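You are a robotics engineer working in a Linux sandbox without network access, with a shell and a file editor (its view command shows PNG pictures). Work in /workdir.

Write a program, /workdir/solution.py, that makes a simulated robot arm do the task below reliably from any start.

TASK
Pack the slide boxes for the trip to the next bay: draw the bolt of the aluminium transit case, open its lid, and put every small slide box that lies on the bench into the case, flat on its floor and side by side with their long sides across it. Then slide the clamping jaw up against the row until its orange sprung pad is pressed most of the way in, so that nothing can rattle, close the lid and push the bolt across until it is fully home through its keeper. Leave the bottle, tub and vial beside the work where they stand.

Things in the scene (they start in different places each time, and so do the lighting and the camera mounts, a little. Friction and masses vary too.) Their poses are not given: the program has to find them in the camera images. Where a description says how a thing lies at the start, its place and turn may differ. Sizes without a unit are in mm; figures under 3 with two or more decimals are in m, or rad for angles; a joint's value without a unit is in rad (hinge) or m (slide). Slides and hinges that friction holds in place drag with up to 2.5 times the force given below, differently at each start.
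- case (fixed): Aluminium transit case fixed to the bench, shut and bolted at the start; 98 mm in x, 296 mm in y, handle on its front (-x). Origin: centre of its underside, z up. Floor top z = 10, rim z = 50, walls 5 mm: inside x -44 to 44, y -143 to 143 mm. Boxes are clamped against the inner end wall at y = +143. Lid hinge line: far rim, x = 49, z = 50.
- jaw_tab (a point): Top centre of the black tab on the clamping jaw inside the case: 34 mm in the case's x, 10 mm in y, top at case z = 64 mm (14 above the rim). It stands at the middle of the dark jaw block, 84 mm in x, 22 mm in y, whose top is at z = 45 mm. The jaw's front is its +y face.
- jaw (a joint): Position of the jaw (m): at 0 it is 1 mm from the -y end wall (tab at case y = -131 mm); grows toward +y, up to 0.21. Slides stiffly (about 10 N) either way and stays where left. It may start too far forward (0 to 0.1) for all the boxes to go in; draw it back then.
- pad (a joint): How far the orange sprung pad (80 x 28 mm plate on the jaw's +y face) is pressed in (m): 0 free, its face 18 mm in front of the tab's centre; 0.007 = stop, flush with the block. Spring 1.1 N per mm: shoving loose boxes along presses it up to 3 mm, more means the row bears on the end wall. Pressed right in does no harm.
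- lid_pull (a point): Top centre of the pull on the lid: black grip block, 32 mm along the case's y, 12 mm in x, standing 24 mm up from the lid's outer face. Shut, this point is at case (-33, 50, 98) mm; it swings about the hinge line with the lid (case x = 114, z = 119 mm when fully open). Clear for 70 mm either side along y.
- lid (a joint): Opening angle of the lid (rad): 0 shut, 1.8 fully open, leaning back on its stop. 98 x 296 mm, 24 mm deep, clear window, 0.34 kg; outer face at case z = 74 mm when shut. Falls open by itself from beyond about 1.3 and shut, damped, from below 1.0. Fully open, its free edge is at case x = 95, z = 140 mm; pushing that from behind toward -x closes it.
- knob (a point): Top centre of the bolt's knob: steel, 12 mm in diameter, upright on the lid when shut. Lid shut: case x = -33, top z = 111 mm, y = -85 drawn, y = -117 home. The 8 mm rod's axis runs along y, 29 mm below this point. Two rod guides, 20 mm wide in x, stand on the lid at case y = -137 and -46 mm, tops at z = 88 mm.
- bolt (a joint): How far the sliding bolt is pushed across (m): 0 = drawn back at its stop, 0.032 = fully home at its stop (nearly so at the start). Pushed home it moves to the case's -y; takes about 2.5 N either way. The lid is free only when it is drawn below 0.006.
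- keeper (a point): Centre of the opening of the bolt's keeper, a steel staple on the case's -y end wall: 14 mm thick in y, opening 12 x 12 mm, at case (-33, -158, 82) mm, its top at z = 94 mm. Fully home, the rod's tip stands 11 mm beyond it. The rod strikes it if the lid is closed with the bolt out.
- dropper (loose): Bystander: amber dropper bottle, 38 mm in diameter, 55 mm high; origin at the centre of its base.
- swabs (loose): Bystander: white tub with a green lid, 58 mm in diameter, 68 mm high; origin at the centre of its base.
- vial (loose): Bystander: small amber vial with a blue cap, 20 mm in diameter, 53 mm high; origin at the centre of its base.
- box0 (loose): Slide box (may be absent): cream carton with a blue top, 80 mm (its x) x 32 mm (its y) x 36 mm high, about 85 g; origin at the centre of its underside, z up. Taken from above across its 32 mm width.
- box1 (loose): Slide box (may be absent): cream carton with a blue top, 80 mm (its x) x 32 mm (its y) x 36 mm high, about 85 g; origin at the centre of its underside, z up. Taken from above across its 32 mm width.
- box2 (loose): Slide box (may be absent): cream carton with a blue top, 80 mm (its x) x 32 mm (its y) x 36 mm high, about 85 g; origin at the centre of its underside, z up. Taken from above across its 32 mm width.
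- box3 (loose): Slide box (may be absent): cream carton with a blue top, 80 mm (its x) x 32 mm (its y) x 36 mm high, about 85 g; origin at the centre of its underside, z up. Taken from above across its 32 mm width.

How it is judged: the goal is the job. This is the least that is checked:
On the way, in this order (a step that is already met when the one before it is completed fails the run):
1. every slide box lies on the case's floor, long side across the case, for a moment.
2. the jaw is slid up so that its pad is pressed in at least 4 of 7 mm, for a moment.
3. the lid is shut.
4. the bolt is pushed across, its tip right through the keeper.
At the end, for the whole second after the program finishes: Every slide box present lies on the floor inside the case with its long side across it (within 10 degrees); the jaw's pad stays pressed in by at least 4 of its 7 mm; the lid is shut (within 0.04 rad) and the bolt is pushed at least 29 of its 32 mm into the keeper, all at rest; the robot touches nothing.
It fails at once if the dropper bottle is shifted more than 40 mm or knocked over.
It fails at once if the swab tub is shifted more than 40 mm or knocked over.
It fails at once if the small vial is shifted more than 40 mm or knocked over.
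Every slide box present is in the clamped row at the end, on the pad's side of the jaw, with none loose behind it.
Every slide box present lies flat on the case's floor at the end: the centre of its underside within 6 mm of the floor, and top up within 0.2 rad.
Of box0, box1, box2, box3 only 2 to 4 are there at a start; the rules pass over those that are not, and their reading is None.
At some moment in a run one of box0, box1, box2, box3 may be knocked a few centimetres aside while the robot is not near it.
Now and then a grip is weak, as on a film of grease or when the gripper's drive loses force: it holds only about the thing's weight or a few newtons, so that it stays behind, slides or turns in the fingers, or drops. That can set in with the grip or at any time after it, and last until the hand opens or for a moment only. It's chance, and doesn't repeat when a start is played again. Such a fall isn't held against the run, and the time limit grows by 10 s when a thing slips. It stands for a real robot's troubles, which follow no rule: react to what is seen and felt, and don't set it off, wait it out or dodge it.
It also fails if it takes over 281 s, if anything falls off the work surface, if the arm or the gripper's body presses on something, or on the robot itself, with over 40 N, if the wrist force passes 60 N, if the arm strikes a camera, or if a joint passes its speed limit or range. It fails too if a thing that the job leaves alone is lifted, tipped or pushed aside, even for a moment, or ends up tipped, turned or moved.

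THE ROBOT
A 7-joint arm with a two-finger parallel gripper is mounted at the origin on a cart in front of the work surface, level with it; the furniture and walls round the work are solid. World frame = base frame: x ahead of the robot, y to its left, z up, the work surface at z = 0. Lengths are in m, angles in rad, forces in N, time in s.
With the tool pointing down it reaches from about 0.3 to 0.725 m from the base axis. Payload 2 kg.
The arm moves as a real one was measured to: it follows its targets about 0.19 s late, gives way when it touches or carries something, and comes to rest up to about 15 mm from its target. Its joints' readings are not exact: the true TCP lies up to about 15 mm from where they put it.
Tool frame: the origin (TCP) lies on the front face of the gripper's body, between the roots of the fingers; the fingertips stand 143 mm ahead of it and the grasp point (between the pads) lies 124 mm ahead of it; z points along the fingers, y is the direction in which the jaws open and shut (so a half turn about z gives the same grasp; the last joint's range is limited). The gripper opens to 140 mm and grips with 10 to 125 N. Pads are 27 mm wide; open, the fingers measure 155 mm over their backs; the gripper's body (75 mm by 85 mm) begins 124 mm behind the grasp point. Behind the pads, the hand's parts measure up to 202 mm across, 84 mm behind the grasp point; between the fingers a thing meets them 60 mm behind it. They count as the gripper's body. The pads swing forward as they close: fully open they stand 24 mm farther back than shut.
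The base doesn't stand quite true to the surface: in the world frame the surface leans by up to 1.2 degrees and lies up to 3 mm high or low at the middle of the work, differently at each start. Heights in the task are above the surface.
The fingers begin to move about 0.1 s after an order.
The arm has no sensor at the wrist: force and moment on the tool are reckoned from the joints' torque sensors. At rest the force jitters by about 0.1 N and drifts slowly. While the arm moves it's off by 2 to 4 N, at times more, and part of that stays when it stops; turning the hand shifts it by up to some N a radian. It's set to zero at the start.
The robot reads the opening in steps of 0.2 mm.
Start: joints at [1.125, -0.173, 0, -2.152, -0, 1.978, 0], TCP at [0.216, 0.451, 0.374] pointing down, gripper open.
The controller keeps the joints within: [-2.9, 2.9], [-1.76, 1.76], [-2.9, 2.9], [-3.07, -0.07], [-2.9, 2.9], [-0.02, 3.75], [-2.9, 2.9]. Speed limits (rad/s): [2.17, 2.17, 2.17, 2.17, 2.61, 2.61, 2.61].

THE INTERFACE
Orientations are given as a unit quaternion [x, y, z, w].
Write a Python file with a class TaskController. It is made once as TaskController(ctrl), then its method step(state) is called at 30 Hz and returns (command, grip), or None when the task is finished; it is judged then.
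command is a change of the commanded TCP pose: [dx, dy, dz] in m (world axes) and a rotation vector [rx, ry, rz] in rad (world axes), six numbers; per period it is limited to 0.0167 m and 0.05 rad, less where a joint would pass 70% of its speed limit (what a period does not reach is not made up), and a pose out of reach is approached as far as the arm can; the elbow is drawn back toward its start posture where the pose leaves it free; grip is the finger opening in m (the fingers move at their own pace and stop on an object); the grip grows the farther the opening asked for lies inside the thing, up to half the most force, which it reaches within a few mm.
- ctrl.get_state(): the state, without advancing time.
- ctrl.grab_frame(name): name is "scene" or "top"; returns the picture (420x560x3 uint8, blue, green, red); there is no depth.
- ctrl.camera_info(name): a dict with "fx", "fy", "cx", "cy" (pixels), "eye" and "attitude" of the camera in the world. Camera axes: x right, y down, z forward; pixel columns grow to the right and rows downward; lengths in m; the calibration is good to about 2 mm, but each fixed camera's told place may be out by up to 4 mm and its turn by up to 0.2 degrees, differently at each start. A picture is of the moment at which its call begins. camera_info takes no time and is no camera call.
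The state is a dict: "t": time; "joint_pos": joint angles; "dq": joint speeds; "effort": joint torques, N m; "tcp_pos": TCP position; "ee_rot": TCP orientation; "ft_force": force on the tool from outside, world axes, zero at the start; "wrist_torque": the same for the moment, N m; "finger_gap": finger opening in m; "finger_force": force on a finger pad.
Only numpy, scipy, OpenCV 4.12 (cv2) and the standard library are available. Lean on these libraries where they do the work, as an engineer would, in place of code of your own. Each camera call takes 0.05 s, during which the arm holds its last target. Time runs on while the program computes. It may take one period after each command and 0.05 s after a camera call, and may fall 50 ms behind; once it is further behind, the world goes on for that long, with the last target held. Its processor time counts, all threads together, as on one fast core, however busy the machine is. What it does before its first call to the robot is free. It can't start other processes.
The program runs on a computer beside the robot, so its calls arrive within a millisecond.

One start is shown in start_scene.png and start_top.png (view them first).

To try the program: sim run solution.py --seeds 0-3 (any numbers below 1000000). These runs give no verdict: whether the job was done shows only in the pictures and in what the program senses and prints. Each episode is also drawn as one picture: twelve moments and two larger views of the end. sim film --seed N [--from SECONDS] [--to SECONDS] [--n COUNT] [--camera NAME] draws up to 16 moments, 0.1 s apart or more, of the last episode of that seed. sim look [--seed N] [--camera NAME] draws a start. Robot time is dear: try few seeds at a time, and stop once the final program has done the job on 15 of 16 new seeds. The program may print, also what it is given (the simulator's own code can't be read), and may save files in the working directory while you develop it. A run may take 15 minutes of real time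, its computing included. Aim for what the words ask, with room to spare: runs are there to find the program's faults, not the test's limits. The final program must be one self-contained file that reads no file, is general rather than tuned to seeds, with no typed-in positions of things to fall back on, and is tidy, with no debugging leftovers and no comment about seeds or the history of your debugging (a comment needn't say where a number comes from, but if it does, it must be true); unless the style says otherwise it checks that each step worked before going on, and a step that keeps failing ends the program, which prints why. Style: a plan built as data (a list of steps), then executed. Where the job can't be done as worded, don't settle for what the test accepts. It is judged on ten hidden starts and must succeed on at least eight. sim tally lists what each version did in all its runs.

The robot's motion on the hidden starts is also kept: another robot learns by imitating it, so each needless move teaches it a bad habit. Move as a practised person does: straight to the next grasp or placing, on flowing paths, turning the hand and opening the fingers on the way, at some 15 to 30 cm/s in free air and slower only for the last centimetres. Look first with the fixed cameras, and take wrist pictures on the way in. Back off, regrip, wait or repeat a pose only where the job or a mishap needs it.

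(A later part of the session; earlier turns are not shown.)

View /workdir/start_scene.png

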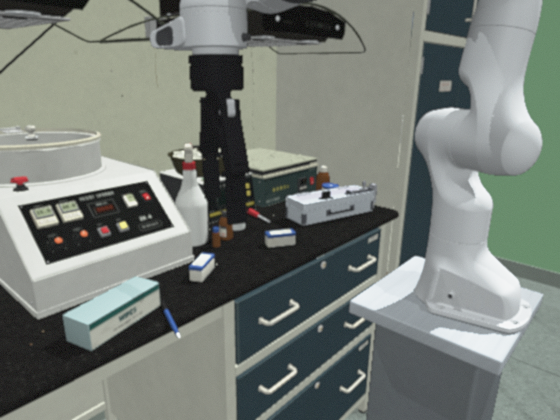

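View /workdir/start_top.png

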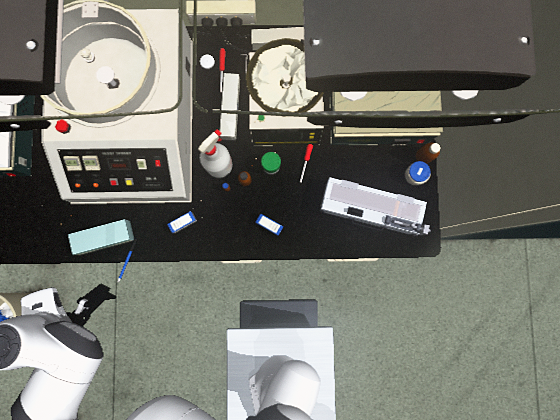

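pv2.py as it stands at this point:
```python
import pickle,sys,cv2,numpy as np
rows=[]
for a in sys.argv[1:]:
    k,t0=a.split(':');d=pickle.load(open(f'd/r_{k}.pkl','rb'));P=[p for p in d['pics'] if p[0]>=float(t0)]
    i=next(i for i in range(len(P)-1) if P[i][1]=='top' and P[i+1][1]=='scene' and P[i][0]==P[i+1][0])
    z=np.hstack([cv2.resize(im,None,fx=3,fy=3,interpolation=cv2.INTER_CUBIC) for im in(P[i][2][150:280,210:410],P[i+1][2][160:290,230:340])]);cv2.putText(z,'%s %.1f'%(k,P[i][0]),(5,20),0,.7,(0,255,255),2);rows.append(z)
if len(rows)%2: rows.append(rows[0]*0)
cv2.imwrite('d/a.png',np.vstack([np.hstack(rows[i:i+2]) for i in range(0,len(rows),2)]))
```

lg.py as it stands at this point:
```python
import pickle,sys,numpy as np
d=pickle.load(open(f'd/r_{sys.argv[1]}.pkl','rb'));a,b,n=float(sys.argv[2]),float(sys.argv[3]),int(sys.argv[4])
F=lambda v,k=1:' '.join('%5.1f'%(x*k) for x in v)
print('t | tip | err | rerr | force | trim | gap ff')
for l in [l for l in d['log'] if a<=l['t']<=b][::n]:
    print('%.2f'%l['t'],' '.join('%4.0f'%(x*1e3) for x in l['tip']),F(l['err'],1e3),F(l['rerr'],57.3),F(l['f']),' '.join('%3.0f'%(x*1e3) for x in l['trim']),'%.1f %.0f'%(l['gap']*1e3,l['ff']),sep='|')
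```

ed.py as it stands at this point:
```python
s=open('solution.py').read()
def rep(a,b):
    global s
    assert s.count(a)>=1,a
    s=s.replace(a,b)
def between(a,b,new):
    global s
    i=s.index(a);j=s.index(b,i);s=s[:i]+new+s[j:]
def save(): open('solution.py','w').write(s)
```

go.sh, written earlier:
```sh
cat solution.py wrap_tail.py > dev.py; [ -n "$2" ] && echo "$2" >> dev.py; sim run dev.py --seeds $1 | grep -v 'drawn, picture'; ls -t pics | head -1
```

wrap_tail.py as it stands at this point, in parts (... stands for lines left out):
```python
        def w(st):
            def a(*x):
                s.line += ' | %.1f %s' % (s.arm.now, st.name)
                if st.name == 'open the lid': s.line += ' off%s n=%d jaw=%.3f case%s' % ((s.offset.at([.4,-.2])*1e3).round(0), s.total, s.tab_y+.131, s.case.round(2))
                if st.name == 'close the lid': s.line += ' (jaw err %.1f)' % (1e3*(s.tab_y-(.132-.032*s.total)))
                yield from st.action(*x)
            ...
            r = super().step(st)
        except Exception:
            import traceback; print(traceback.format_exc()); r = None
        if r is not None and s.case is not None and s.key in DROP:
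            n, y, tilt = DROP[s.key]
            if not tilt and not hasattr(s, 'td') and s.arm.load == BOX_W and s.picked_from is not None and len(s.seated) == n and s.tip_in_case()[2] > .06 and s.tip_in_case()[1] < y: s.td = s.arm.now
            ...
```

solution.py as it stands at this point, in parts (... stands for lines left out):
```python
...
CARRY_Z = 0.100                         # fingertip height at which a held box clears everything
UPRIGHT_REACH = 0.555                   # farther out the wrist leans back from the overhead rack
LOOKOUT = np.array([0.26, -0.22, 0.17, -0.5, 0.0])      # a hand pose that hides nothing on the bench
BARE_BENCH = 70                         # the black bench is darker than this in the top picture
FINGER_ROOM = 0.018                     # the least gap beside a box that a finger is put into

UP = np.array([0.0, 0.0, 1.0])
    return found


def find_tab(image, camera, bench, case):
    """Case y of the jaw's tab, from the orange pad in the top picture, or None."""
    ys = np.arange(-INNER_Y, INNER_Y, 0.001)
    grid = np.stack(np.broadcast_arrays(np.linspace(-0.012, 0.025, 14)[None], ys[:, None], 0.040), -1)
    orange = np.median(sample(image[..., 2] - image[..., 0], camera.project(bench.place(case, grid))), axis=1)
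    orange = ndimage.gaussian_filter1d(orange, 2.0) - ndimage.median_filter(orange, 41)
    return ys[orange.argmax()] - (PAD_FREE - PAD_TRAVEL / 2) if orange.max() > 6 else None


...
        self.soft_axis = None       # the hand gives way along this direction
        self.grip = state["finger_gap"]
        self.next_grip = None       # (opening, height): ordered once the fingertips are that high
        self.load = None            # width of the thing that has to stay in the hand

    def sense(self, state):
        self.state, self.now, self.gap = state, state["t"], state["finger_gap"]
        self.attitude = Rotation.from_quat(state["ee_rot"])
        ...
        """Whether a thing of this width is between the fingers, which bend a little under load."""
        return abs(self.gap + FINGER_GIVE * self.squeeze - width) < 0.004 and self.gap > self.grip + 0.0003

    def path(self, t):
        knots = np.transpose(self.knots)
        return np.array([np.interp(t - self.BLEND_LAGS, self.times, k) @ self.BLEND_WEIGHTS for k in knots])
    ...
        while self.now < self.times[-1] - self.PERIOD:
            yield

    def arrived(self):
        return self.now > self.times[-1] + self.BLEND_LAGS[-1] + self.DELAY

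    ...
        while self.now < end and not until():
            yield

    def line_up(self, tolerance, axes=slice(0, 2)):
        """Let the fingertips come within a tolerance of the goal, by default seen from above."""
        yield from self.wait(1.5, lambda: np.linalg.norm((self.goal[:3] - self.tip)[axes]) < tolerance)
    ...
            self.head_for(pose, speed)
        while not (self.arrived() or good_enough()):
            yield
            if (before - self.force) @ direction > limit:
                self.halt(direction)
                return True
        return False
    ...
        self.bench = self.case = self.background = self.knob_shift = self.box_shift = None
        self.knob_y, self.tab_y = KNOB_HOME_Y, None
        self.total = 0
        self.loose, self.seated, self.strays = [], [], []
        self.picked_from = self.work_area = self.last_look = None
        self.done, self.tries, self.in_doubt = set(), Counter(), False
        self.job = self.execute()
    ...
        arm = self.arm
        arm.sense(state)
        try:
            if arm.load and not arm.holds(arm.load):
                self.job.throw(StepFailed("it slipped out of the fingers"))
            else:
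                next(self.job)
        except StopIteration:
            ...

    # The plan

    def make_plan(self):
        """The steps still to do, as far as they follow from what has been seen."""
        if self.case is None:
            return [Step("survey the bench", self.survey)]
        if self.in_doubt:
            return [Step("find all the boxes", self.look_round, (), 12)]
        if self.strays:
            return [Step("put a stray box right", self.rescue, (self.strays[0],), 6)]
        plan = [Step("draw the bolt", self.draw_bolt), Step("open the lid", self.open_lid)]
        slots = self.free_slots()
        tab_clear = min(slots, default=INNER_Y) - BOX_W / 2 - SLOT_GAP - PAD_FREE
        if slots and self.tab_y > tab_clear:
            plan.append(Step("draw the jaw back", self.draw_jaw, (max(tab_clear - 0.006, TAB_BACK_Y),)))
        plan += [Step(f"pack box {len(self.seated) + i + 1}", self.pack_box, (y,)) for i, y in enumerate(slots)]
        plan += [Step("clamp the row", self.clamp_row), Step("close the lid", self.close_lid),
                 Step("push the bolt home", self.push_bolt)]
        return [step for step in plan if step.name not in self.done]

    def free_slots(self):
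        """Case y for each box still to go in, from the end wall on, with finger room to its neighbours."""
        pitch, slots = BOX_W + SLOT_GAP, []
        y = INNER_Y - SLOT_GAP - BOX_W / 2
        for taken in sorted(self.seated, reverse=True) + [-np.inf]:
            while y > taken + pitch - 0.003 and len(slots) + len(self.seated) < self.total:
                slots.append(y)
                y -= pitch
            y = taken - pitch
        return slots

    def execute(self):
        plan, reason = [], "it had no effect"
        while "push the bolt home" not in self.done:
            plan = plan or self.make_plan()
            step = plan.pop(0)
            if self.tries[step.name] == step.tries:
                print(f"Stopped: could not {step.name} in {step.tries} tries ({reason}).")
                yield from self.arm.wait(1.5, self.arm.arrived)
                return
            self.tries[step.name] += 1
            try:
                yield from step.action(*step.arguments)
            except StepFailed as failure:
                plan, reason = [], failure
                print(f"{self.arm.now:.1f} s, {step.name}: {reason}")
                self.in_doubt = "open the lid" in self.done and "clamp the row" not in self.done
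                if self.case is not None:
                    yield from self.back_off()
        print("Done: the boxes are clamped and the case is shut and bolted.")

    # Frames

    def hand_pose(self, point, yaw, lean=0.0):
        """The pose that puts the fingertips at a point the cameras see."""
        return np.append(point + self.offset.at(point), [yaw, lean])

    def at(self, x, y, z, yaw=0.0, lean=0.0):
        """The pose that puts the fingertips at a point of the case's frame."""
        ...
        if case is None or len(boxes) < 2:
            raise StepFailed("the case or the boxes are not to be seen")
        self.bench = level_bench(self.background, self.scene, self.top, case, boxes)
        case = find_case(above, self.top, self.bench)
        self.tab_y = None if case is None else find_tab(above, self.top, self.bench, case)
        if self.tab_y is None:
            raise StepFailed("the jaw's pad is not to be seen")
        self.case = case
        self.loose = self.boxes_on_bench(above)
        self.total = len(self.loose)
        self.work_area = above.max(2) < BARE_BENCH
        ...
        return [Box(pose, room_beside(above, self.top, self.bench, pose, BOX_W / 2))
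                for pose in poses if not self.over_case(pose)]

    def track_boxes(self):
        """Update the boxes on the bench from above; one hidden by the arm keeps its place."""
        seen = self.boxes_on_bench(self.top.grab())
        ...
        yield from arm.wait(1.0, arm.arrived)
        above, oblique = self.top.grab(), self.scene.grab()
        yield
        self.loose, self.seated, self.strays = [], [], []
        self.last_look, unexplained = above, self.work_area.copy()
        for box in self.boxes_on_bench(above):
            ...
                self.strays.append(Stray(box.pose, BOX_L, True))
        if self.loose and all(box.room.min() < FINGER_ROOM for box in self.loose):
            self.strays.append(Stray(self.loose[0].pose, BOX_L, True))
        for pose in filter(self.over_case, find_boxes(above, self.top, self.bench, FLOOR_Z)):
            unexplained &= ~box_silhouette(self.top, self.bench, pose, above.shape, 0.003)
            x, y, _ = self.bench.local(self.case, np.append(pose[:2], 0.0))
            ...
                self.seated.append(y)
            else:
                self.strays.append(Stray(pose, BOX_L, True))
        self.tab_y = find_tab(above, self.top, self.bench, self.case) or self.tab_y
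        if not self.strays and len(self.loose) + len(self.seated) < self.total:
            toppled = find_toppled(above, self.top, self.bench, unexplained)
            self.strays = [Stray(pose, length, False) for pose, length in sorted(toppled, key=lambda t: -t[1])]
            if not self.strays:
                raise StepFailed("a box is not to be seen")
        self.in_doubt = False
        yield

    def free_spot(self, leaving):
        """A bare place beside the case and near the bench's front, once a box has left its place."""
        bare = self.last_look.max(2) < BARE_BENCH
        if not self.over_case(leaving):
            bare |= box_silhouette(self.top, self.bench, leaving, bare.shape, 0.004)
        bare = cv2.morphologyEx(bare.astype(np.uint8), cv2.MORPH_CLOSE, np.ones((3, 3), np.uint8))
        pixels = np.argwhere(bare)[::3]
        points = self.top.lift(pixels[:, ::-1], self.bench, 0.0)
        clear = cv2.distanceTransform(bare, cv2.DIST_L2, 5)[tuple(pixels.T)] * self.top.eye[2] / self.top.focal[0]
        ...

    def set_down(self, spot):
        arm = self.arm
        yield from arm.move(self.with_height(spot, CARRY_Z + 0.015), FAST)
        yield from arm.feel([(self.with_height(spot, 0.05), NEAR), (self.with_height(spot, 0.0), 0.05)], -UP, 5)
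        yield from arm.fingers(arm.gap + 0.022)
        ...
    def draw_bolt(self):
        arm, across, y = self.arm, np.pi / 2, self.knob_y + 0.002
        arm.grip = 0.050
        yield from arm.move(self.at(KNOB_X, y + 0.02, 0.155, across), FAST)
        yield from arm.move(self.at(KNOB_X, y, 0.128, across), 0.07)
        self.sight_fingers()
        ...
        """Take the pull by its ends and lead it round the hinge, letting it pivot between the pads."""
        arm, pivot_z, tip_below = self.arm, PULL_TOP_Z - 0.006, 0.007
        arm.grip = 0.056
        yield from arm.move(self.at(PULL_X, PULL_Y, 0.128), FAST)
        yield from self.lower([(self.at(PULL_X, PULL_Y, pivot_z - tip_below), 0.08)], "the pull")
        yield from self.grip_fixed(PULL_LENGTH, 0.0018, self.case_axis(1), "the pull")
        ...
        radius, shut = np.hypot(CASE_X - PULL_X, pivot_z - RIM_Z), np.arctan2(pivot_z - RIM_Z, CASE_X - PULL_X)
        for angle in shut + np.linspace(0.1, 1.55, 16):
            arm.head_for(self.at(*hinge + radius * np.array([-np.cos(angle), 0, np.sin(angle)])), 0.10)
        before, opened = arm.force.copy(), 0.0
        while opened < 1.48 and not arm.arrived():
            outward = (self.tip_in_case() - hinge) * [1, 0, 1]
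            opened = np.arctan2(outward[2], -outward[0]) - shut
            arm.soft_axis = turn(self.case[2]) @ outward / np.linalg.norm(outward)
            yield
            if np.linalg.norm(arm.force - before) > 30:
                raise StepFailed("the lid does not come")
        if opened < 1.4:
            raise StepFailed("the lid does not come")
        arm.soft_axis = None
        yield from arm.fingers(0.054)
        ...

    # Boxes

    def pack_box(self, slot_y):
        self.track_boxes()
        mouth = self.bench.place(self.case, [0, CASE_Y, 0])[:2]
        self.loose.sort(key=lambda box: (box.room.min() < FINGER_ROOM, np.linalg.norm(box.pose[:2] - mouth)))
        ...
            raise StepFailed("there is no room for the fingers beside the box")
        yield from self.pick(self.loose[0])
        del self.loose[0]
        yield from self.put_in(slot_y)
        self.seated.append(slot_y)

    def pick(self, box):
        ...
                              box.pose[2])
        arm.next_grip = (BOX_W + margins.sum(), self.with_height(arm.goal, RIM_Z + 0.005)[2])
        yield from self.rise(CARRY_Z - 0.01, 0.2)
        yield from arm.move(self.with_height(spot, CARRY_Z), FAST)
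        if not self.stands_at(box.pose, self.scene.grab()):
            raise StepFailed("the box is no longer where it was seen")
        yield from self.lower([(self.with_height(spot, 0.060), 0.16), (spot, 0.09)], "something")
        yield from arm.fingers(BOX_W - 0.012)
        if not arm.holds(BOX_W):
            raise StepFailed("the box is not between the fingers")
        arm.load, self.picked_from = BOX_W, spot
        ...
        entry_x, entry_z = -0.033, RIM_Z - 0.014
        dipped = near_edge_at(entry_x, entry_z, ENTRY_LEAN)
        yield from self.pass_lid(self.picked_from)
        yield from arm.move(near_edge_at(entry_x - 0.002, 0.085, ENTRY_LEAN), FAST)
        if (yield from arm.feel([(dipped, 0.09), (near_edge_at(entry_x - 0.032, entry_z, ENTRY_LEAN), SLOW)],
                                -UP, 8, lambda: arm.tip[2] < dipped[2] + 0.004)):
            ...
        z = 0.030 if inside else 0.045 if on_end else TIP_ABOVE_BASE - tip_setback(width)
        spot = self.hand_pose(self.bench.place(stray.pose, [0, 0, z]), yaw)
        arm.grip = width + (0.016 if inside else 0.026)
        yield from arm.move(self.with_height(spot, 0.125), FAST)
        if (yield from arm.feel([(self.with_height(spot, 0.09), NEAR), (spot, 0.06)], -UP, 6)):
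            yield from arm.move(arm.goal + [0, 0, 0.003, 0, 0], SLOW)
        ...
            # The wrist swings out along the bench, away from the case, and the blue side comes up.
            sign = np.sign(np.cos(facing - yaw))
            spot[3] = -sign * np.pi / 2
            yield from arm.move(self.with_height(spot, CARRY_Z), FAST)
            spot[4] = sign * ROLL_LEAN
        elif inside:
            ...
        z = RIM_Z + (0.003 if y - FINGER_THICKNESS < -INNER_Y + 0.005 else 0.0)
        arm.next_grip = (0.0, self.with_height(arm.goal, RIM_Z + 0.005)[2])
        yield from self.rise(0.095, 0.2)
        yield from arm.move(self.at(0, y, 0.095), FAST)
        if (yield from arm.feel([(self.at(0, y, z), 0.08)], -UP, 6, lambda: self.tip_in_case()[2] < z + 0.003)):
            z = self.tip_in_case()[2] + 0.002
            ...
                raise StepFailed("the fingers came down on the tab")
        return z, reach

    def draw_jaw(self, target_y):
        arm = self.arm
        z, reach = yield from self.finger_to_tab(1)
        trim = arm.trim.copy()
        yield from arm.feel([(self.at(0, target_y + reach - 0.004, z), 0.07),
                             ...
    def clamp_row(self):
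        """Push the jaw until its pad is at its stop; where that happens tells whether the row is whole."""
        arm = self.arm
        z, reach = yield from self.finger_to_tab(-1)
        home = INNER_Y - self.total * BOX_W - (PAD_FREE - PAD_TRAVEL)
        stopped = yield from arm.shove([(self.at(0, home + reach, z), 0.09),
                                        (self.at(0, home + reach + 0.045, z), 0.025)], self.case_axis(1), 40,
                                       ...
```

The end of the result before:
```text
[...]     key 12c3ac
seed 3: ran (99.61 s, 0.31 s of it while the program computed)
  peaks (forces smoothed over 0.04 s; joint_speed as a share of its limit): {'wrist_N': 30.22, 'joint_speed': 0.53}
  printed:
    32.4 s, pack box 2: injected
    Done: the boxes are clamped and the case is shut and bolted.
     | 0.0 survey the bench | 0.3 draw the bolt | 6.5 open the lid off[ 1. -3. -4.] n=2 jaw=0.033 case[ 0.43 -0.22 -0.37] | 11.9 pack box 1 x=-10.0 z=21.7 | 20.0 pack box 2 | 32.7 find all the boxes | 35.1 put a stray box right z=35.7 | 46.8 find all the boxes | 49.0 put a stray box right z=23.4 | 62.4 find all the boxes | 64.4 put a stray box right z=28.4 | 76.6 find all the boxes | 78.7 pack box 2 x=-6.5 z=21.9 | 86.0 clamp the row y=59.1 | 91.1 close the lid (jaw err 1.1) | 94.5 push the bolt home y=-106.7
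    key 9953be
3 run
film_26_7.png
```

```bash
cd /workdir; python3 pv2.py cf5dee:35 cf5dee:50 9953be:33 9953be:47 9953be:62 9953be:76 12c3ac:25 12c3ac:35; python3 lg.py 12c3ac 17.6 19 3;  python3 lg.py cf5dee 19.2 24 6; sim film --seed 3 --from 50 --to 62 --n 12
```

View /workdir/d/a.png

```text
t | tip | err | rerr | force | trim | gap ff
17.62|  -6  113   59|  1.1   1.0  -1.2|  0.1   0.3  -0.1|  1.6  -2.6   0.4| -0  -0   4|31.0 11
17.73|  -7  113   60|  3.2   0.7  -0.6|  0.2   0.1  -0.2|  3.4  -3.2  -0.9| -1  -0   4|28.2 68
17.82|  -8  113   62| -0.5   1.0   1.4|  0.3  -0.2  -0.2|  4.6  -2.7  -1.8|  0  -0   4|28.2 68
17.93|  -8  113   63| -0.4   1.1   2.8|  0.4  -0.4  -0.1| -0.1  -2.3  -1.6|  0  -1   4|28.2 68
18.02|  -8  113   62| -0.6   0.9   2.3|  0.4  -0.4  -0.2|  1.8  -2.2   0.0|  0  -1   3|28.2 68
18.12|  -7  111   61| -0.5  -0.7   2.1|  0.0  -0.5  -0.2|  1.4  -1.4  -0.2|  0  -1   3|28.2 68
18.23|  -7  108   59| -0.4  -4.1   2.0| -0.5  -0.4  -0.1|  1.3  -2.6   0.6|  1  -0   2|28.2 68
18.32|  -6  105   57| -0.4  -6.8   2.2| -0.8  -0.3  -0.2|  2.0  -2.5   1.2|  1   1   2|28.2 68
18.43|  -5  105   53| -0.7  -7.2   2.2| -0.7  -0.2  -0.2|  2.7  -4.8   1.8|  1   2   1|28.2 68
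18.52|  -4  107   48| -1.3  -5.6   1.4| -0.6  -0.1  -0.1|  1.9  -3.3  -0.2|  1   3   1|28.2 68
18.62|  -4  109   42| -2.2  -3.3  -0.1| -0.4   0.0  -0.1|  1.2  -3.6   0.1|  1   4   1|28.2 68
18.73|  -4  110   36| -2.8  -2.1  -1.8| -0.3   0.1  -0.2|  1.0  -3.4   0.6|  2   5   1|28.2 68
18.82|  -3  111   31| -2.7  -1.5  -3.2| -0.1   0.1  -0.3|  1.0  -2.6  -0.1|  2   5   2|28.2 68
18.93|   1  112   31|  1.3   0.1   1.1|  0.1   0.2  -0.2|  0.4  -3.9   0.5|  2   5  -0|28.2 68
t | tip | err | rerr | force | trim | gap ff
19.21|   2  113   21|  0.1   0.9  -1.1|  0.0  -0.0  -0.2|  1.6   4.3   0.0|  1   1   0|38.9 0
19.46|   3  113   31|  1.0   0.9  -7.1| -0.1   0.3  -0.1|  0.4   4.9  -1.8|  1   1   1|38.9 0
19.66|   5  114   68|  4.7   0.3   0.8| -0.1   0.1   0.4|  0.8   5.4   0.1|  1   1   1|38.9 0
19.86| -10  131   93|  5.5  -2.5   5.1|  0.0  -0.1   0.4|  0.0   3.1   2.1|  1   1   1|59.9 0
20.06| -44  175   91|  2.1   1.3  -1.7| -0.2   0.4   0.1|  1.3   3.7  -1.1|  1   1   1|59.9 0
20.26| -80  220   92|  0.9   4.1  -1.9| -0.0   0.5  -0.0| -0.1   4.5  -0.1|  1   1   1|59.9 0
20.46|-113  260   95|  2.0   0.5   0.0|  0.0   0.3  -0.2|  1.1   6.2   1.6|  0   1   1|59.9 0
20.66|-151  302   96| -1.5  -1.1  -1.0| -0.1   0.2  -0.1| -0.4   4.3  -0.8|  0   1   1|59.9 0
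20.91|-190  349   99|  1.6  -7.5   1.0|  0.3  -0.1  -0.4| -1.3   1.6   0.6|  0   1   1|59.9 0
21.11|-219  390   94| -2.6   1.7   2.9|  0.5  -0.1   0.5| -3.9   4.5   2.9|  0   1   1|59.9 0
21.31|-229  399   65| -5.2   1.8  -2.8|  0.1   0.4   0.4| -1.9   3.6   1.2|  1   1   1|59.9 0
21.51|-219  394   41|  5.2  -3.3  -4.2| -0.0   0.5  -0.1| -0.5   3.8   0.0|  1   1   2|59.9 0
21.71|-224  397   27| -0.1   0.3  -0.3|  0.1   0.3   0.3| -0.9   5.4   3.0|  0   2   2|59.9 0
21.91|-226  398   16| -2.3   0.9   0.7|  0.1   0.3   0.3| -1.4   4.0   2.5|  1   1   2|59.9 0
22.11|-221  395   13|  2.4  -2.3   0.1| -0.0   0.2  -0.3| -0.0   5.4   2.0|  1   2   2|45.9 0
22.31|-224  398   14| -0.1   0.4   1.3|  0.0   0.1   0.2| -0.5   6.2   0.3|  0   2   1|28.9 63
22.51|-225  397   14| -0.9   0.3   0.0| -0.1   0.0   0.3| -1.1   6.0   2.0|  1   2   1|28.9 63
22.71|-221  396   20|  2.8  -0.8  -6.0| -0.1  -0.1  -0.2|  0.2   4.8  -2.6|  1   2   2|28.9 63
22.91|-219  399   59|  4.3   1.9  -1.3| -0.2  -0.3  -0.2|  2.1   4.8  -2.0|  0   2   2|28.9 63
23.11|-222  400  100|  2.1   3.1  -0.0|  0.4  -0.6  -0.2| -0.0   3.5   2.5| -0   1   0|28.9 63
23.31|-222  397  102|  1.8   0.2   1.9|  0.2  -0.5  -0.3| -1.5   2.5   2.7| -1   0  -2|49.7 0
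23.51|-223  395   96|  1.0  -2.5  -4.0| -0.3  -0.1  -0.3| -0.3   2.6   1.6| -2   1  -1|56.9 0
23.71|-223  395   96|  0.3  -1.7  -3.8| -0.3  -0.0   0.1| -0.9   1.8   1.8| -2   2   1|106.6 0
23.91|-222  397   97|  1.2  -0.7  -3.0| -0.1   0.0   0.2| -1.6   3.0   1.7| -2   3   3|110.0 0
picture: /workdir/pics/part_2_3.png
```

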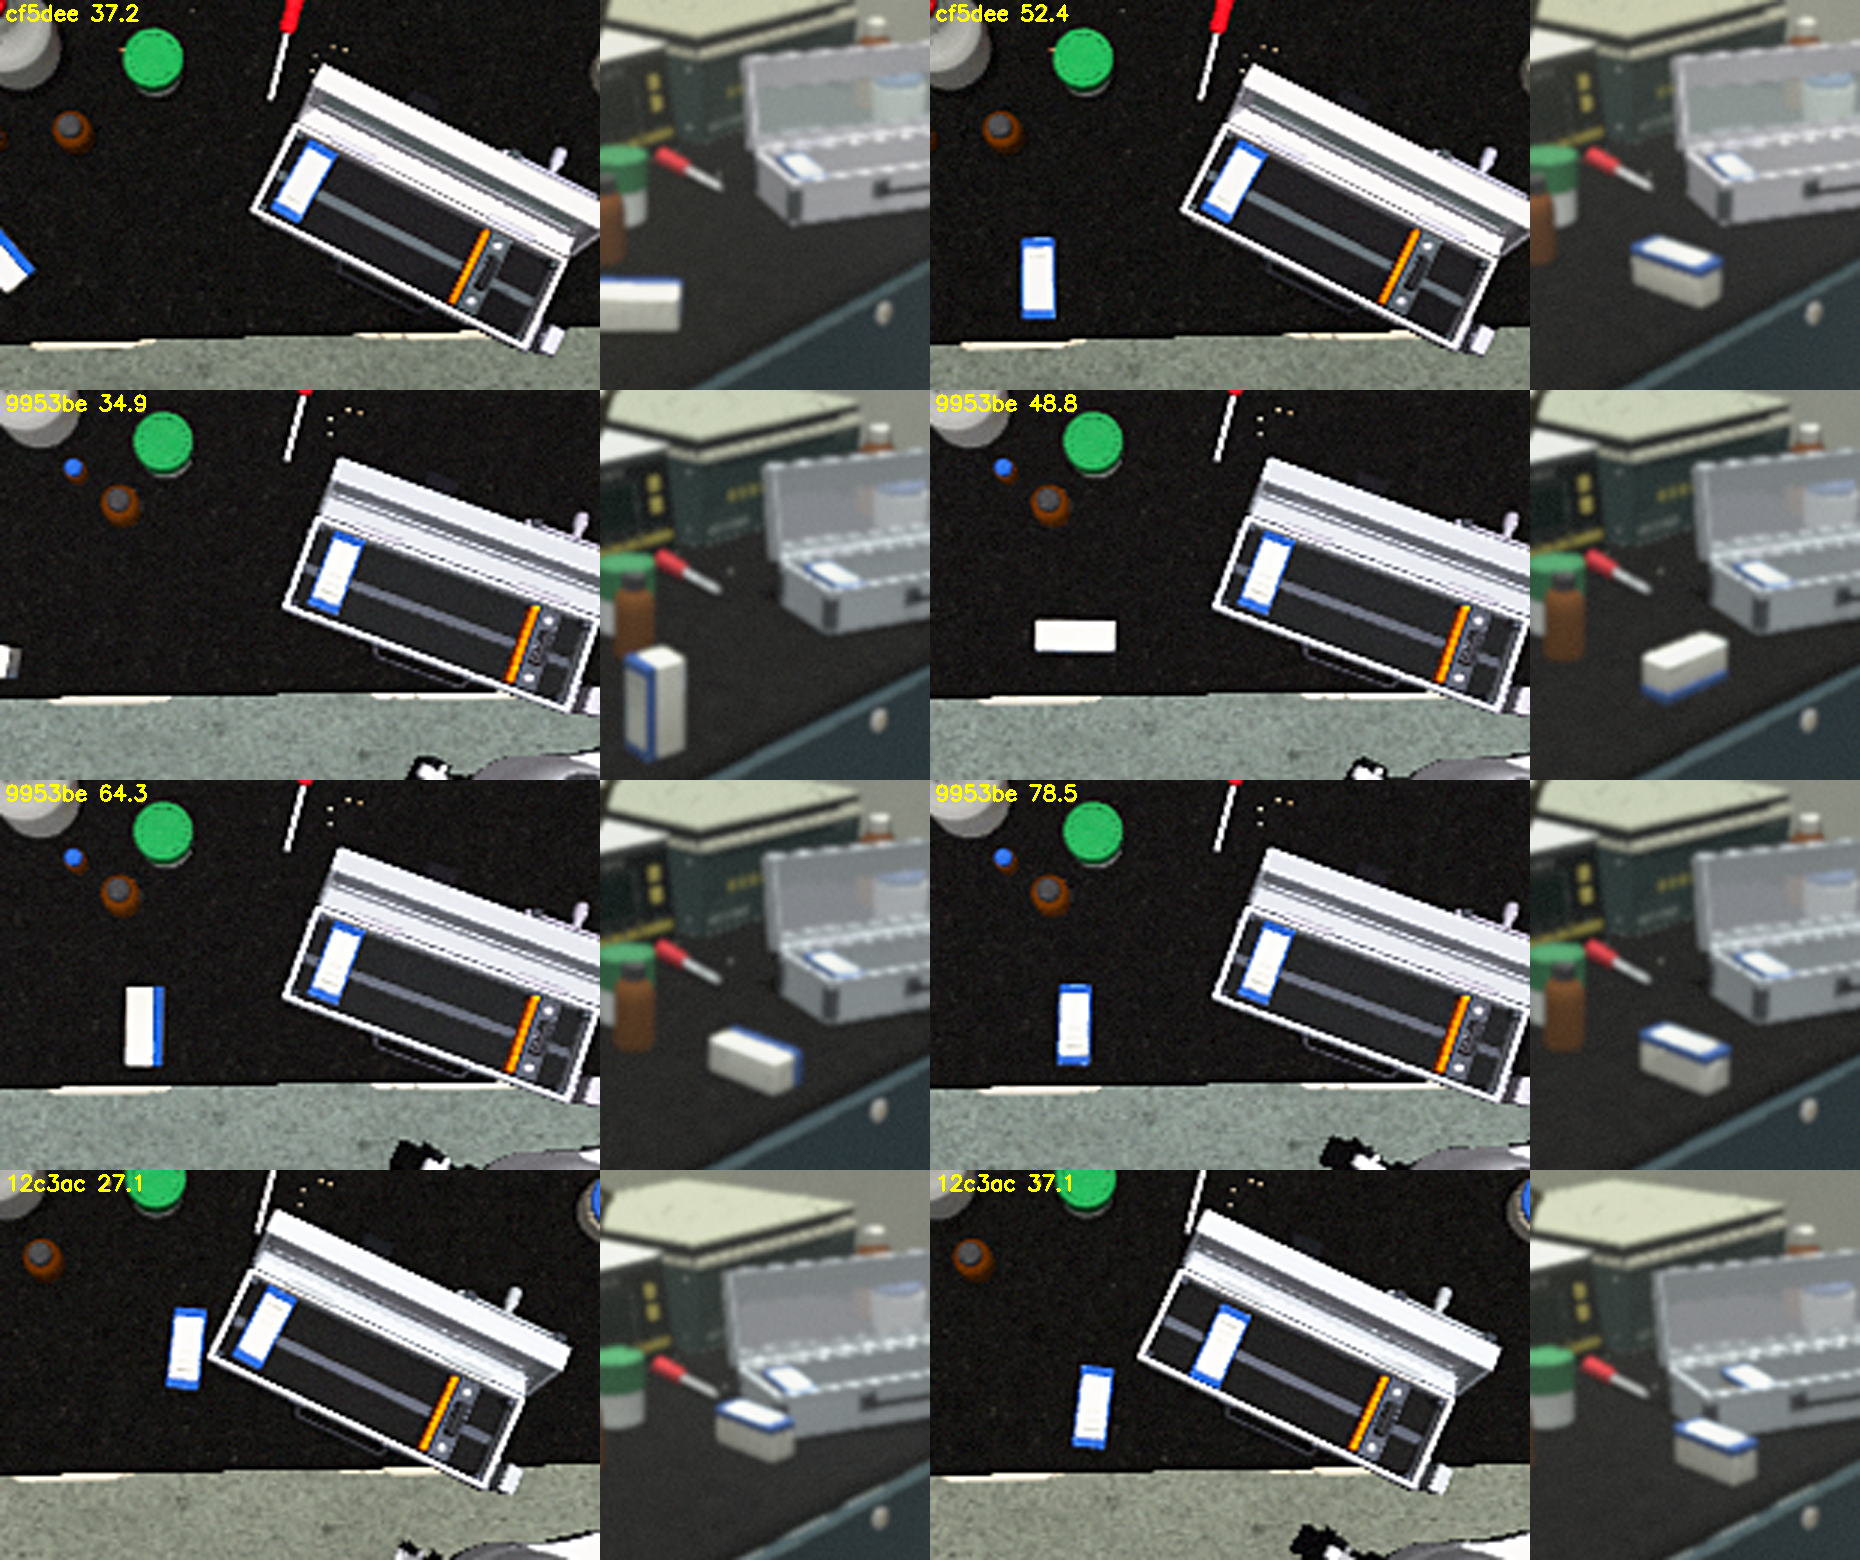

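```bash
cd /workdir; python3 - <<'E'
from ed import *
rep("            if (before - self.force) @ direction > limit:","            if (before - self.force) @ direction > limit and self.lag() @ direction > 0.002:")
rep('''    def arrived(self):''','''    def travel(self, pose):
        """Cross free air to a pose, easing off before it."""
        way = pose - self.goal
        distance = np.linalg.norm(way[:3])
        if distance > 0.08:
            self.head_for(pose - way * 0.04 / distance, FAST)
        yield from self.move(pose, 0.17)

    def arrived(self):''')
between("    def line_up(","    def halt(","")
for a in ("self.at(PULL_X, PULL_Y, 0.128)","self.with_height(spot, CARRY_Z + 0.015)","near_edge_at(entry_x - 0.002, 0.085, ENTRY_LEAN)","self.at(0, y, 0.095)","self.with_height(spot, 0.125)","self.at(KNOB_X, y + 0.02, 0.155, across)","LOOKOUT"):
    rep("arm.move(%s, FAST)"%a,"arm.travel(%s)"%a)
rep("        yield from arm.move(self.with_height(spot, CARRY_Z), FAST)\n        if not self.stands_at","        yield from arm.travel(self.with_height(spot, CARRY_Z))\n        if not self.stands_at")
# guard
rep('''        self.load = None            # width of the thing that has to stay in the hand
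''','''        self.load = None            # width of the thing that has to stay in the hand
        self.pushing = False        # a large force is expected
''')
rep('''    def path(self, t):''','''    def mishap(self):
        """What has gone wrong in this period, if anything."""
        if self.load and not self.holds(self.load):
            return "it slipped out of the fingers"
        if np.linalg.norm(self.force) < BUMP_FORCE / 2:
            self.pushing = False
        elif np.linalg.norm(self.force) > BUMP_FORCE and not self.pushing:
            self.pushing = True
            return "the hand ran into something"
        return None

    def path(self, t):''')
rep("        self.pushing = False        # a large force is expected","        self.pushing = False        # a large force is known of")
rep('''            yield
            if (before - self.force) @ direction''','''            self.pushing |= limit > BUMP_FORCE / 2
            yield
            if (before - self.force) @ direction''')
rep("\nBARE_BENCH =","\nBUMP_FORCE = 30.0                       # N: more than this, unasked for, ends a step\nBARE_BENCH =")
rep('''        try:
            if arm.load and not arm.holds(arm.load):
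                self.job.throw(StepFailed("it slipped out of the fingers"))''','''        mishap = arm.mishap()
        try:
            if mishap:
                self.job.throw(StepFailed(mishap))''')
between("    def make_plan(self):","    # Frames",'''    def make_plan(self):
        """The steps still to do, as far as they follow from what has been seen."""
        look = Step("find the boxes and the jaw", self.look_round, tries=12)
        if self.case is None:
            return [Step("survey the bench", self.survey)]
        if self.in_doubt:
            return [look]
        if self.strays:
            return [Step("put a stray box right", self.rescue, (self.strays[0],), tries=6)]
        plan = [Step("draw the bolt", self.draw_bolt), Step("open the lid", self.open_lid)]
        if self.tab_y is None:
            plan.append(look)
        else:
            if self.tab_y > self.tab_limit():
                plan.append(Step("draw the jaw back", self.draw_jaw))
            plan += [Step(f"pack box {i + 1}", self.pack_box, tries=6) for i in range(len(self.seated), self.total)]
            plan += [Step("clamp the row", self.clamp_row), Step("close the lid", self.close_lid),
                     Step("push the bolt home", self.push_bolt)]
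        return [step for step in plan if step.name not in self.done]

    def execute(self):
        plan, reason = [], "it had no effect"
        while "push the bolt home" not in self.done:
            plan = plan or self.make_plan()
            step = plan.pop(0)
            if self.tries[step.name] == step.tries:
                print(f"Stopped: could not {step.name} in {step.tries} tries ({reason}).")
                return
            self.tries[step.name] += 1
            try:
                yield from step.action(*step.arguments)
            except StepFailed as reported:
                reason = reported
                print(f"{self.arm.now:.1f} s, {step.name}: {reason}")
                self.in_doubt = "open the lid" in self.done and "clamp the row" not in self.done
                plan = [] if self.case is None else [Step("back off", self.back_off, tries=20)]
        print("Done: the boxes are clamped and the case is shut and bolted.")

    def free_slots(self):
        """Case y for each box still to go in, from the end wall on, with finger room to its neighbours."""
        pitch, slots = BOX_W + SLOT_GAP, []
        y = INNER_Y - SLOT_GAP - BOX_W / 2
        for taken, askew in sorted(self.seated, reverse=True) + [(-np.inf, 0.0)]:
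            apart = pitch + BOX_L / 2 * max(abs(askew) - 0.05, 0.0)
            while y > taken + apart - 0.003 and len(slots) + len(self.seated) < self.total:
                slots.append(y)
                y -= pitch
            y = taken - apart
        return slots

    def tab_limit(self):
        """How far forward the jaw's tab may stand while the remaining boxes go in."""
        return min(self.free_slots(), default=np.inf) - BOX_W / 2 - SLOT_GAP - PAD_FREE + 0.002

''')
rep('''        self.loose, self.seated, self.strays = [], [], []
        self.picked_from''','''        self.loose, self.strays = [], []
        self.seated = []            # (case y, turn from square) of each box in the case
        self.picked_from''')
between("        case = find_case(above, self.top, self.bench)\n","        self.loose = self.boxes_on_bench",'''        self.case = case = find_case(above, self.top, self.bench)
        if case is None:
            raise StepFailed("the case is not to be seen")
        self.tab_y = find_tab(above, self.top, self.bench, case)
''')
rep('''    def track_boxes(self):''','''    def seat_of(self, pose):
        """(case y, turn from square) if a box seen from above lies across the case's floor, else None."""
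        x, y, _ = self.bench.local(self.case, np.append(pose[:2], 0.0))
        askew = wrap_half(pose[2] - self.case[2])
        return (y, askew) if abs(x) < 0.008 and abs(askew) < 0.3 and pose[3] > 0.9 and self.tab_y < y < INNER_Y else None

    def track_case(self):
        """Update the jaw and the boxes in the case from above; what the arm hides keeps its place."""
        above = self.top.grab()
        self.tab_y = find_tab(above, self.top, self.bench, self.case, 40) or self.tab_y
        seen = list(filter(None, map(self.seat_of, find_boxes(above, self.top, self.bench, FLOOR_Z))))
        if seen and self.seated:
            apart = np.array([[(a[0] - b[0]) ** 2 for b in seen] for a in self.seated])
            for old, new in zip(*optimize.linear_sum_assignment(apart)):
                if apart[old, new] > 0.004 ** 2 or abs(seen[new][1]) > 0.1:
                    self.seated[old] = seen[new]

    def track_boxes(self):''')
rep("def find_tab(image, camera, bench, case):","def find_tab(image, camera, bench, case, least=6):");rep("orange.max() > 6","orange.max() > least")
between("        for pose in filter(self.over_case, find_boxes","        if not self.strays and len",'''        self.tab_y = find_tab(above, self.top, self.bench, self.case) or self.tab_y
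        if self.tab_y is None:
            raise StepFailed("the jaw's pad is not to be seen")
        inside = list(filter(self.over_case, find_boxes(above, self.top, self.bench, FLOOR_Z)))
        for pose in inside:
            unexplained &= ~box_silhouette(self.top, self.bench, pose, above.shape, 0.003)
            shift, score = match_box(oblique, self.scene, self.bench, pose, FLOOR_Z + BOX_H)
            on_top = score > 0.7 and abs(shift[1]) < 5
            if self.seat_of(pose) and not on_top:
                self.seated.append(self.seat_of(pose))
            else:
                self.strays.append(Stray(pose, BOX_L, True))
        self.total = max(self.total, len(self.loose) + len(self.seated))
        if not self.strays and self.tab_limit() < TAB_BACK_Y:
            self.strays.append(Stray(min(inside, key=self.seat_of), BOX_L, True))
''')
rep('''    def pack_box(self, slot_y):
        self.track_boxes()''','''    def pack_box(self):
        self.track_boxes()''')
rep('''        yield from self.put_in(slot_y)
        self.seated.append(slot_y)''','''        slot_y = self.free_slots()[0]
        yield from self.put_in(slot_y)
        self.seated.append((slot_y, 0.0))''')
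rep('''        yield from arm.fingers(BOX_W - 0.012)
''','''        self.track_case()
        if self.tab_y > self.tab_limit() + 0.003:
            raise StepFailed("the room for it in the case is gone")
        yield from arm.fingers(BOX_W - 0.012)
''')
rep('''    def draw_jaw(self, target_y):
        arm = self.arm
''','''    def draw_jaw(self):
        arm, target_y = self.arm, max(self.tab_limit() - 0.010, TAB_BACK_Y)
''')
rep('''        z, reach = yield from self.finger_to_tab(-1)
''','''        if self.boxes_on_bench(self.top.grab()):
            raise StepFailed("a box still lies on the bench")
        z, reach = yield from self.finger_to_tab(-1)
''')
rep('''        before, opened = arm.force.copy(), 0.0
        while opened < 1.48 and not arm.arrived():''','''        before, opened = arm.force.copy(), 0.0
        while opened < 1.48 and not arm.arrived() and np.linalg.norm(arm.force - before) < 22:''')
rep('''            if np.linalg.norm(arm.force - before) > 30:
                raise StepFailed("the lid does not come")
        if opened < 1.4:
''','''        if opened < 0.15:
            self.done.discard("draw the bolt")
            self.knob_y = (KNOB_HOME_Y + KNOB_DRAWN_Y) / 2
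        if opened < 1.4:
''')
save()
s=open('wrap_tail.py').read()
s=s.replace("        if r is not None and s.case is not None and s.key in DROP:",'''        if r is not None and s.case is not None and s.key in SLIP:
            for i, (w, ax, v) in enumerate(SLIP[s.key]):
                if i not in s.__dict__.setdefault('sl', {}) and s.arm.load == w and s.tip_in_case()[ax] > v: s.sl[i] = s.arm.now
                if s.arm.now < s.sl.get(i, -9) + .25: r = (r[0], w + .012)
        if r is not None and s.case is not None and s.key in DROP:''').replace("DROP = {}","DROP = {}; SLIP = {}")
s=s.replace("s.tab_y+.131, s.case.round(2))","(s.tab_y or 0)+.131, s.case.round(2))")
open('wrap_tail.py','w').write(s)
E
sh go.sh 8-13
```

```text
seed 8: ran (54.54 s, 0.71 s of it while the program computed)
  peaks (forces smoothed over 0.04 s; joint_speed as a share of its limit): {'wrist_N': 12.4, 'joint_speed': 0.49}
  printed:
    14.1 s, pack box 1: the hand ran into something
    21.1 s, pack box 1: the hand ran into something
    28.2 s, pack box 1: the hand ran into something
    35.2 s, pack box 1: the hand ran into something
    42.2 s, pack box 1: the hand ran into something
    49.2 s, pack box 1: the hand ran into something
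    Stopped: could not pack box 1 in 6 tries (the hand ran into something).
     | 0.0 survey the bench | 0.3 draw the bolt | 6.2 open the lid off[ 4. -7. -3.] n=4 jaw=0.048 case[ 0.44 -0.17 -0.32] | 11.6 pack box 1 | 15.2 find the boxes and the jaw | 17.9 pack box 1 | 22.3 find the boxes and the jaw | 24.9 pack box 1 | 29.3 find the boxes and the jaw | 31.9 pack box 1 | 36.3 find the boxes and the jaw | 38.9 pack box 1 | 43.4 find the boxes and the jaw | 46.0 pack box 1 | 50.4 find the boxes and the jaw
    key 7efacb
seed 9: ran (73.48 s, 0.31 s of it while the program computed)
  peaks (forces smoothed over 0.04 s; joint_speed as a share of its limit): {'wrist_N': 20.69, 'joint_speed': 0.53}
  printed:
    30.3 s, pack box 3: the hand ran into something
    37.8 s, pack box 3: the hand ran into something
    45.4 s, pack box 3: the hand ran into something
    52.9 s, pack box 3: the hand ran into something
    60.5 s, pack box 3: the hand ran into something
    68.0 s, pack box 3: the hand ran into something
    Stopped: could not pack box 3 in 6 tries (the hand ran into something).
     | 0.0 survey the bench | 0.3 draw the bolt y=-80.3 | 6.7 open the lid off[-3. -9.  4.] n=4 jaw=0.013 case[ 0.47 -0.2  -0.32] | 12.1 pack box 1 x=-3.1 z=24.6 | 19.4 pack box 2 x=-3.5 z=23.9 | 27.0 pack box 3 | 31.4 find the boxes and the jaw | 34.3 pack box 3 | 39.0 find the boxes and the jaw | 41.9 pack box 3 | 46.6 find the boxes and the jaw | 49.4 pack box 3 | 54.1 find the boxes and the jaw | 56.9 pack box 3 | 61.6 find the boxes and the jaw | 64.5 pack box 3 | 69.1 find the boxes and the jaw
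    key ebcc3b
seed 10: ran (52.92 s, 0.25 s of it while the program computed)
  peaks (forces smoothed over 0.04 s; joint_speed as a share of its limit): {'wrist_N': 21.8, 'joint_speed': 0.5}
  printed:
    15.0 s, pack box 1: the hand ran into something
    21.6 s, pack box 1: the hand ran into something
    28.2 s, pack box 1: the hand ran into something
    34.7 s, pack box 1: the hand ran into something
    41.3 s, pack box 1: the hand ran into something
    47.9 s, pack box 1: the hand ran into something
    Stopped: could not pack box 1 in 6 tries (the hand ran into something).
     | 0.0 survey the bench | 0.3 draw the bolt y=-82.6 | 6.6 open the lid off[ 3. -9.  0.] n=2 jaw=0.016 case[ 0.45 -0.22 -0.48] | 12.0 pack box 1 | 16.2 find the boxes and the jaw | 18.6 pack box 1 | 22.8 find the boxes and the jaw | 25.1 pack box 1 | 29.3 find the boxes and the jaw | 31.7 pack box 1 | 35.9 find the boxes and the jaw | 38.3 pack box 1 | 42.5 find the boxes and the jaw | 44.8 pack box 1 | 49.0 find the boxes and the jaw
    key 312290
seed 11: ran (55.98 s, 0.75 s of it while the program computed)
  peaks (forces smoothed over 0.04 s; joint_speed as a share of its limit): {'wrist_N': 18.55, 'joint_speed': 0.5}
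  printed:
    17.9 s, pack box 1: the hand ran into something
    24.3 s, pack box 1: the hand ran into something
    30.8 s, pack box 1: the hand ran into something
    37.5 s, pack box 1: the hand ran into something
    44.2 s, pack box 1: the hand ran into something
    50.8 s, pack box 1: the hand ran into something
    Stopped: could not pack box 1 in 6 tries (the hand ran into something).
     | 0.0 survey the bench | 0.3 draw the bolt | 6.5 open the lid off[ 6. -6. -1.] n=4 jaw=0.069 case[ 0.43 -0.2  -0.51] | 11.9 draw the jaw back y=-73.7 | 14.9 pack box 1 | 19.0 find the boxes and the jaw | 21.3 pack box 1 | 25.4 find the boxes and the jaw | 27.7 pack box 1 | 32.0 find the boxes and the jaw | 34.4 pack box 1 | 38.6 find the boxes and the jaw | 41.1 pack box 1 | 45.3 find the boxes and the jaw | 47.8 pack box 1 | 52.0 find the boxes and the jaw
    key 8dc6e3
seed 12: ran (51.63 s, 0.73 s of it while the program computed)
  peaks (forces smoothed over 0.04 s; joint_speed as a share of its limit): {'wrist_N': 21.68, 'joint_speed': 0.49}
  printed:
    14.2 s, pack box 1: the hand ran into something
    20.6 s, pack box 1: the hand ran into something
    27.1 s, pack box 1: the hand ran into something
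    33.6 s, pack box 1: the hand ran into something
    40.1 s, pack box 1: the hand ran into something
    46.6 s, pack box 1: the hand ran into something
    Stopped: could not pack box 1 in 6 tries (the hand ran into something).
     | 0.0 survey the bench | 0.3 draw the bolt y=-79.0 | 6.5 open the lid off[  3. -11.  -2.] n=4 jaw=0.004 case[ 0.43 -0.16 -0.48] | 11.9 pack box 1 | 15.3 find the boxes and the jaw | 17.6 pack box 1 | 21.7 find the boxes and the jaw | 24.1 pack box 1 | 28.2 find the boxes and the jaw | 30.6 pack box 1 | 34.7 find the boxes and the jaw | 37.1 pack box 1 | 41.2 find the boxes and the jaw | 43.6 pack box 1 | 47.8 find the boxes and the jaw
    key a53a49
seed 13: ran (52.6 s, 0.53 s of it while the program computed)
  peaks (forces smoothed over 0.04 s; joint_speed as a share of its limit): {'wrist_N': 11.37, 'joint_speed': 0.49}
  printed:
    14.2 s, pack box 1: the hand ran into something
    20.8 s, pack box 1: the hand ran into something
    27.5 s, pack box 1: the hand ran into something
    34.2 s, pack box 1: the hand ran into something
    40.8 s, pack box 1: the hand ran into something
    47.5 s, pack box 1: the hand ran into something
    Stopped: could not pack box 1 in 6 tries (the hand ran into something).
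     | 0.0 survey the bench | 0.3 draw the bolt | 6.1 open the lid off[ 1. -8. -1.] n=3 jaw=0.076 case[ 0.45 -0.17 -0.45] | 11.5 pack box 1 | 15.3 find the boxes and the jaw | 17.8 pack box 1 | 22.0 find the boxes and the jaw | 24.4 pack box 1 | 28.6 find the boxes and the jaw | 31.1 pack box 1 | 35.3 find the boxes and the jaw | 37.8 pack box 1 | 42.0 find the boxes and the jaw | 44.5 pack box 1 | 48.7 find the boxes and the jaw
    key 6bb62e
6 run
film_32_13.png
```

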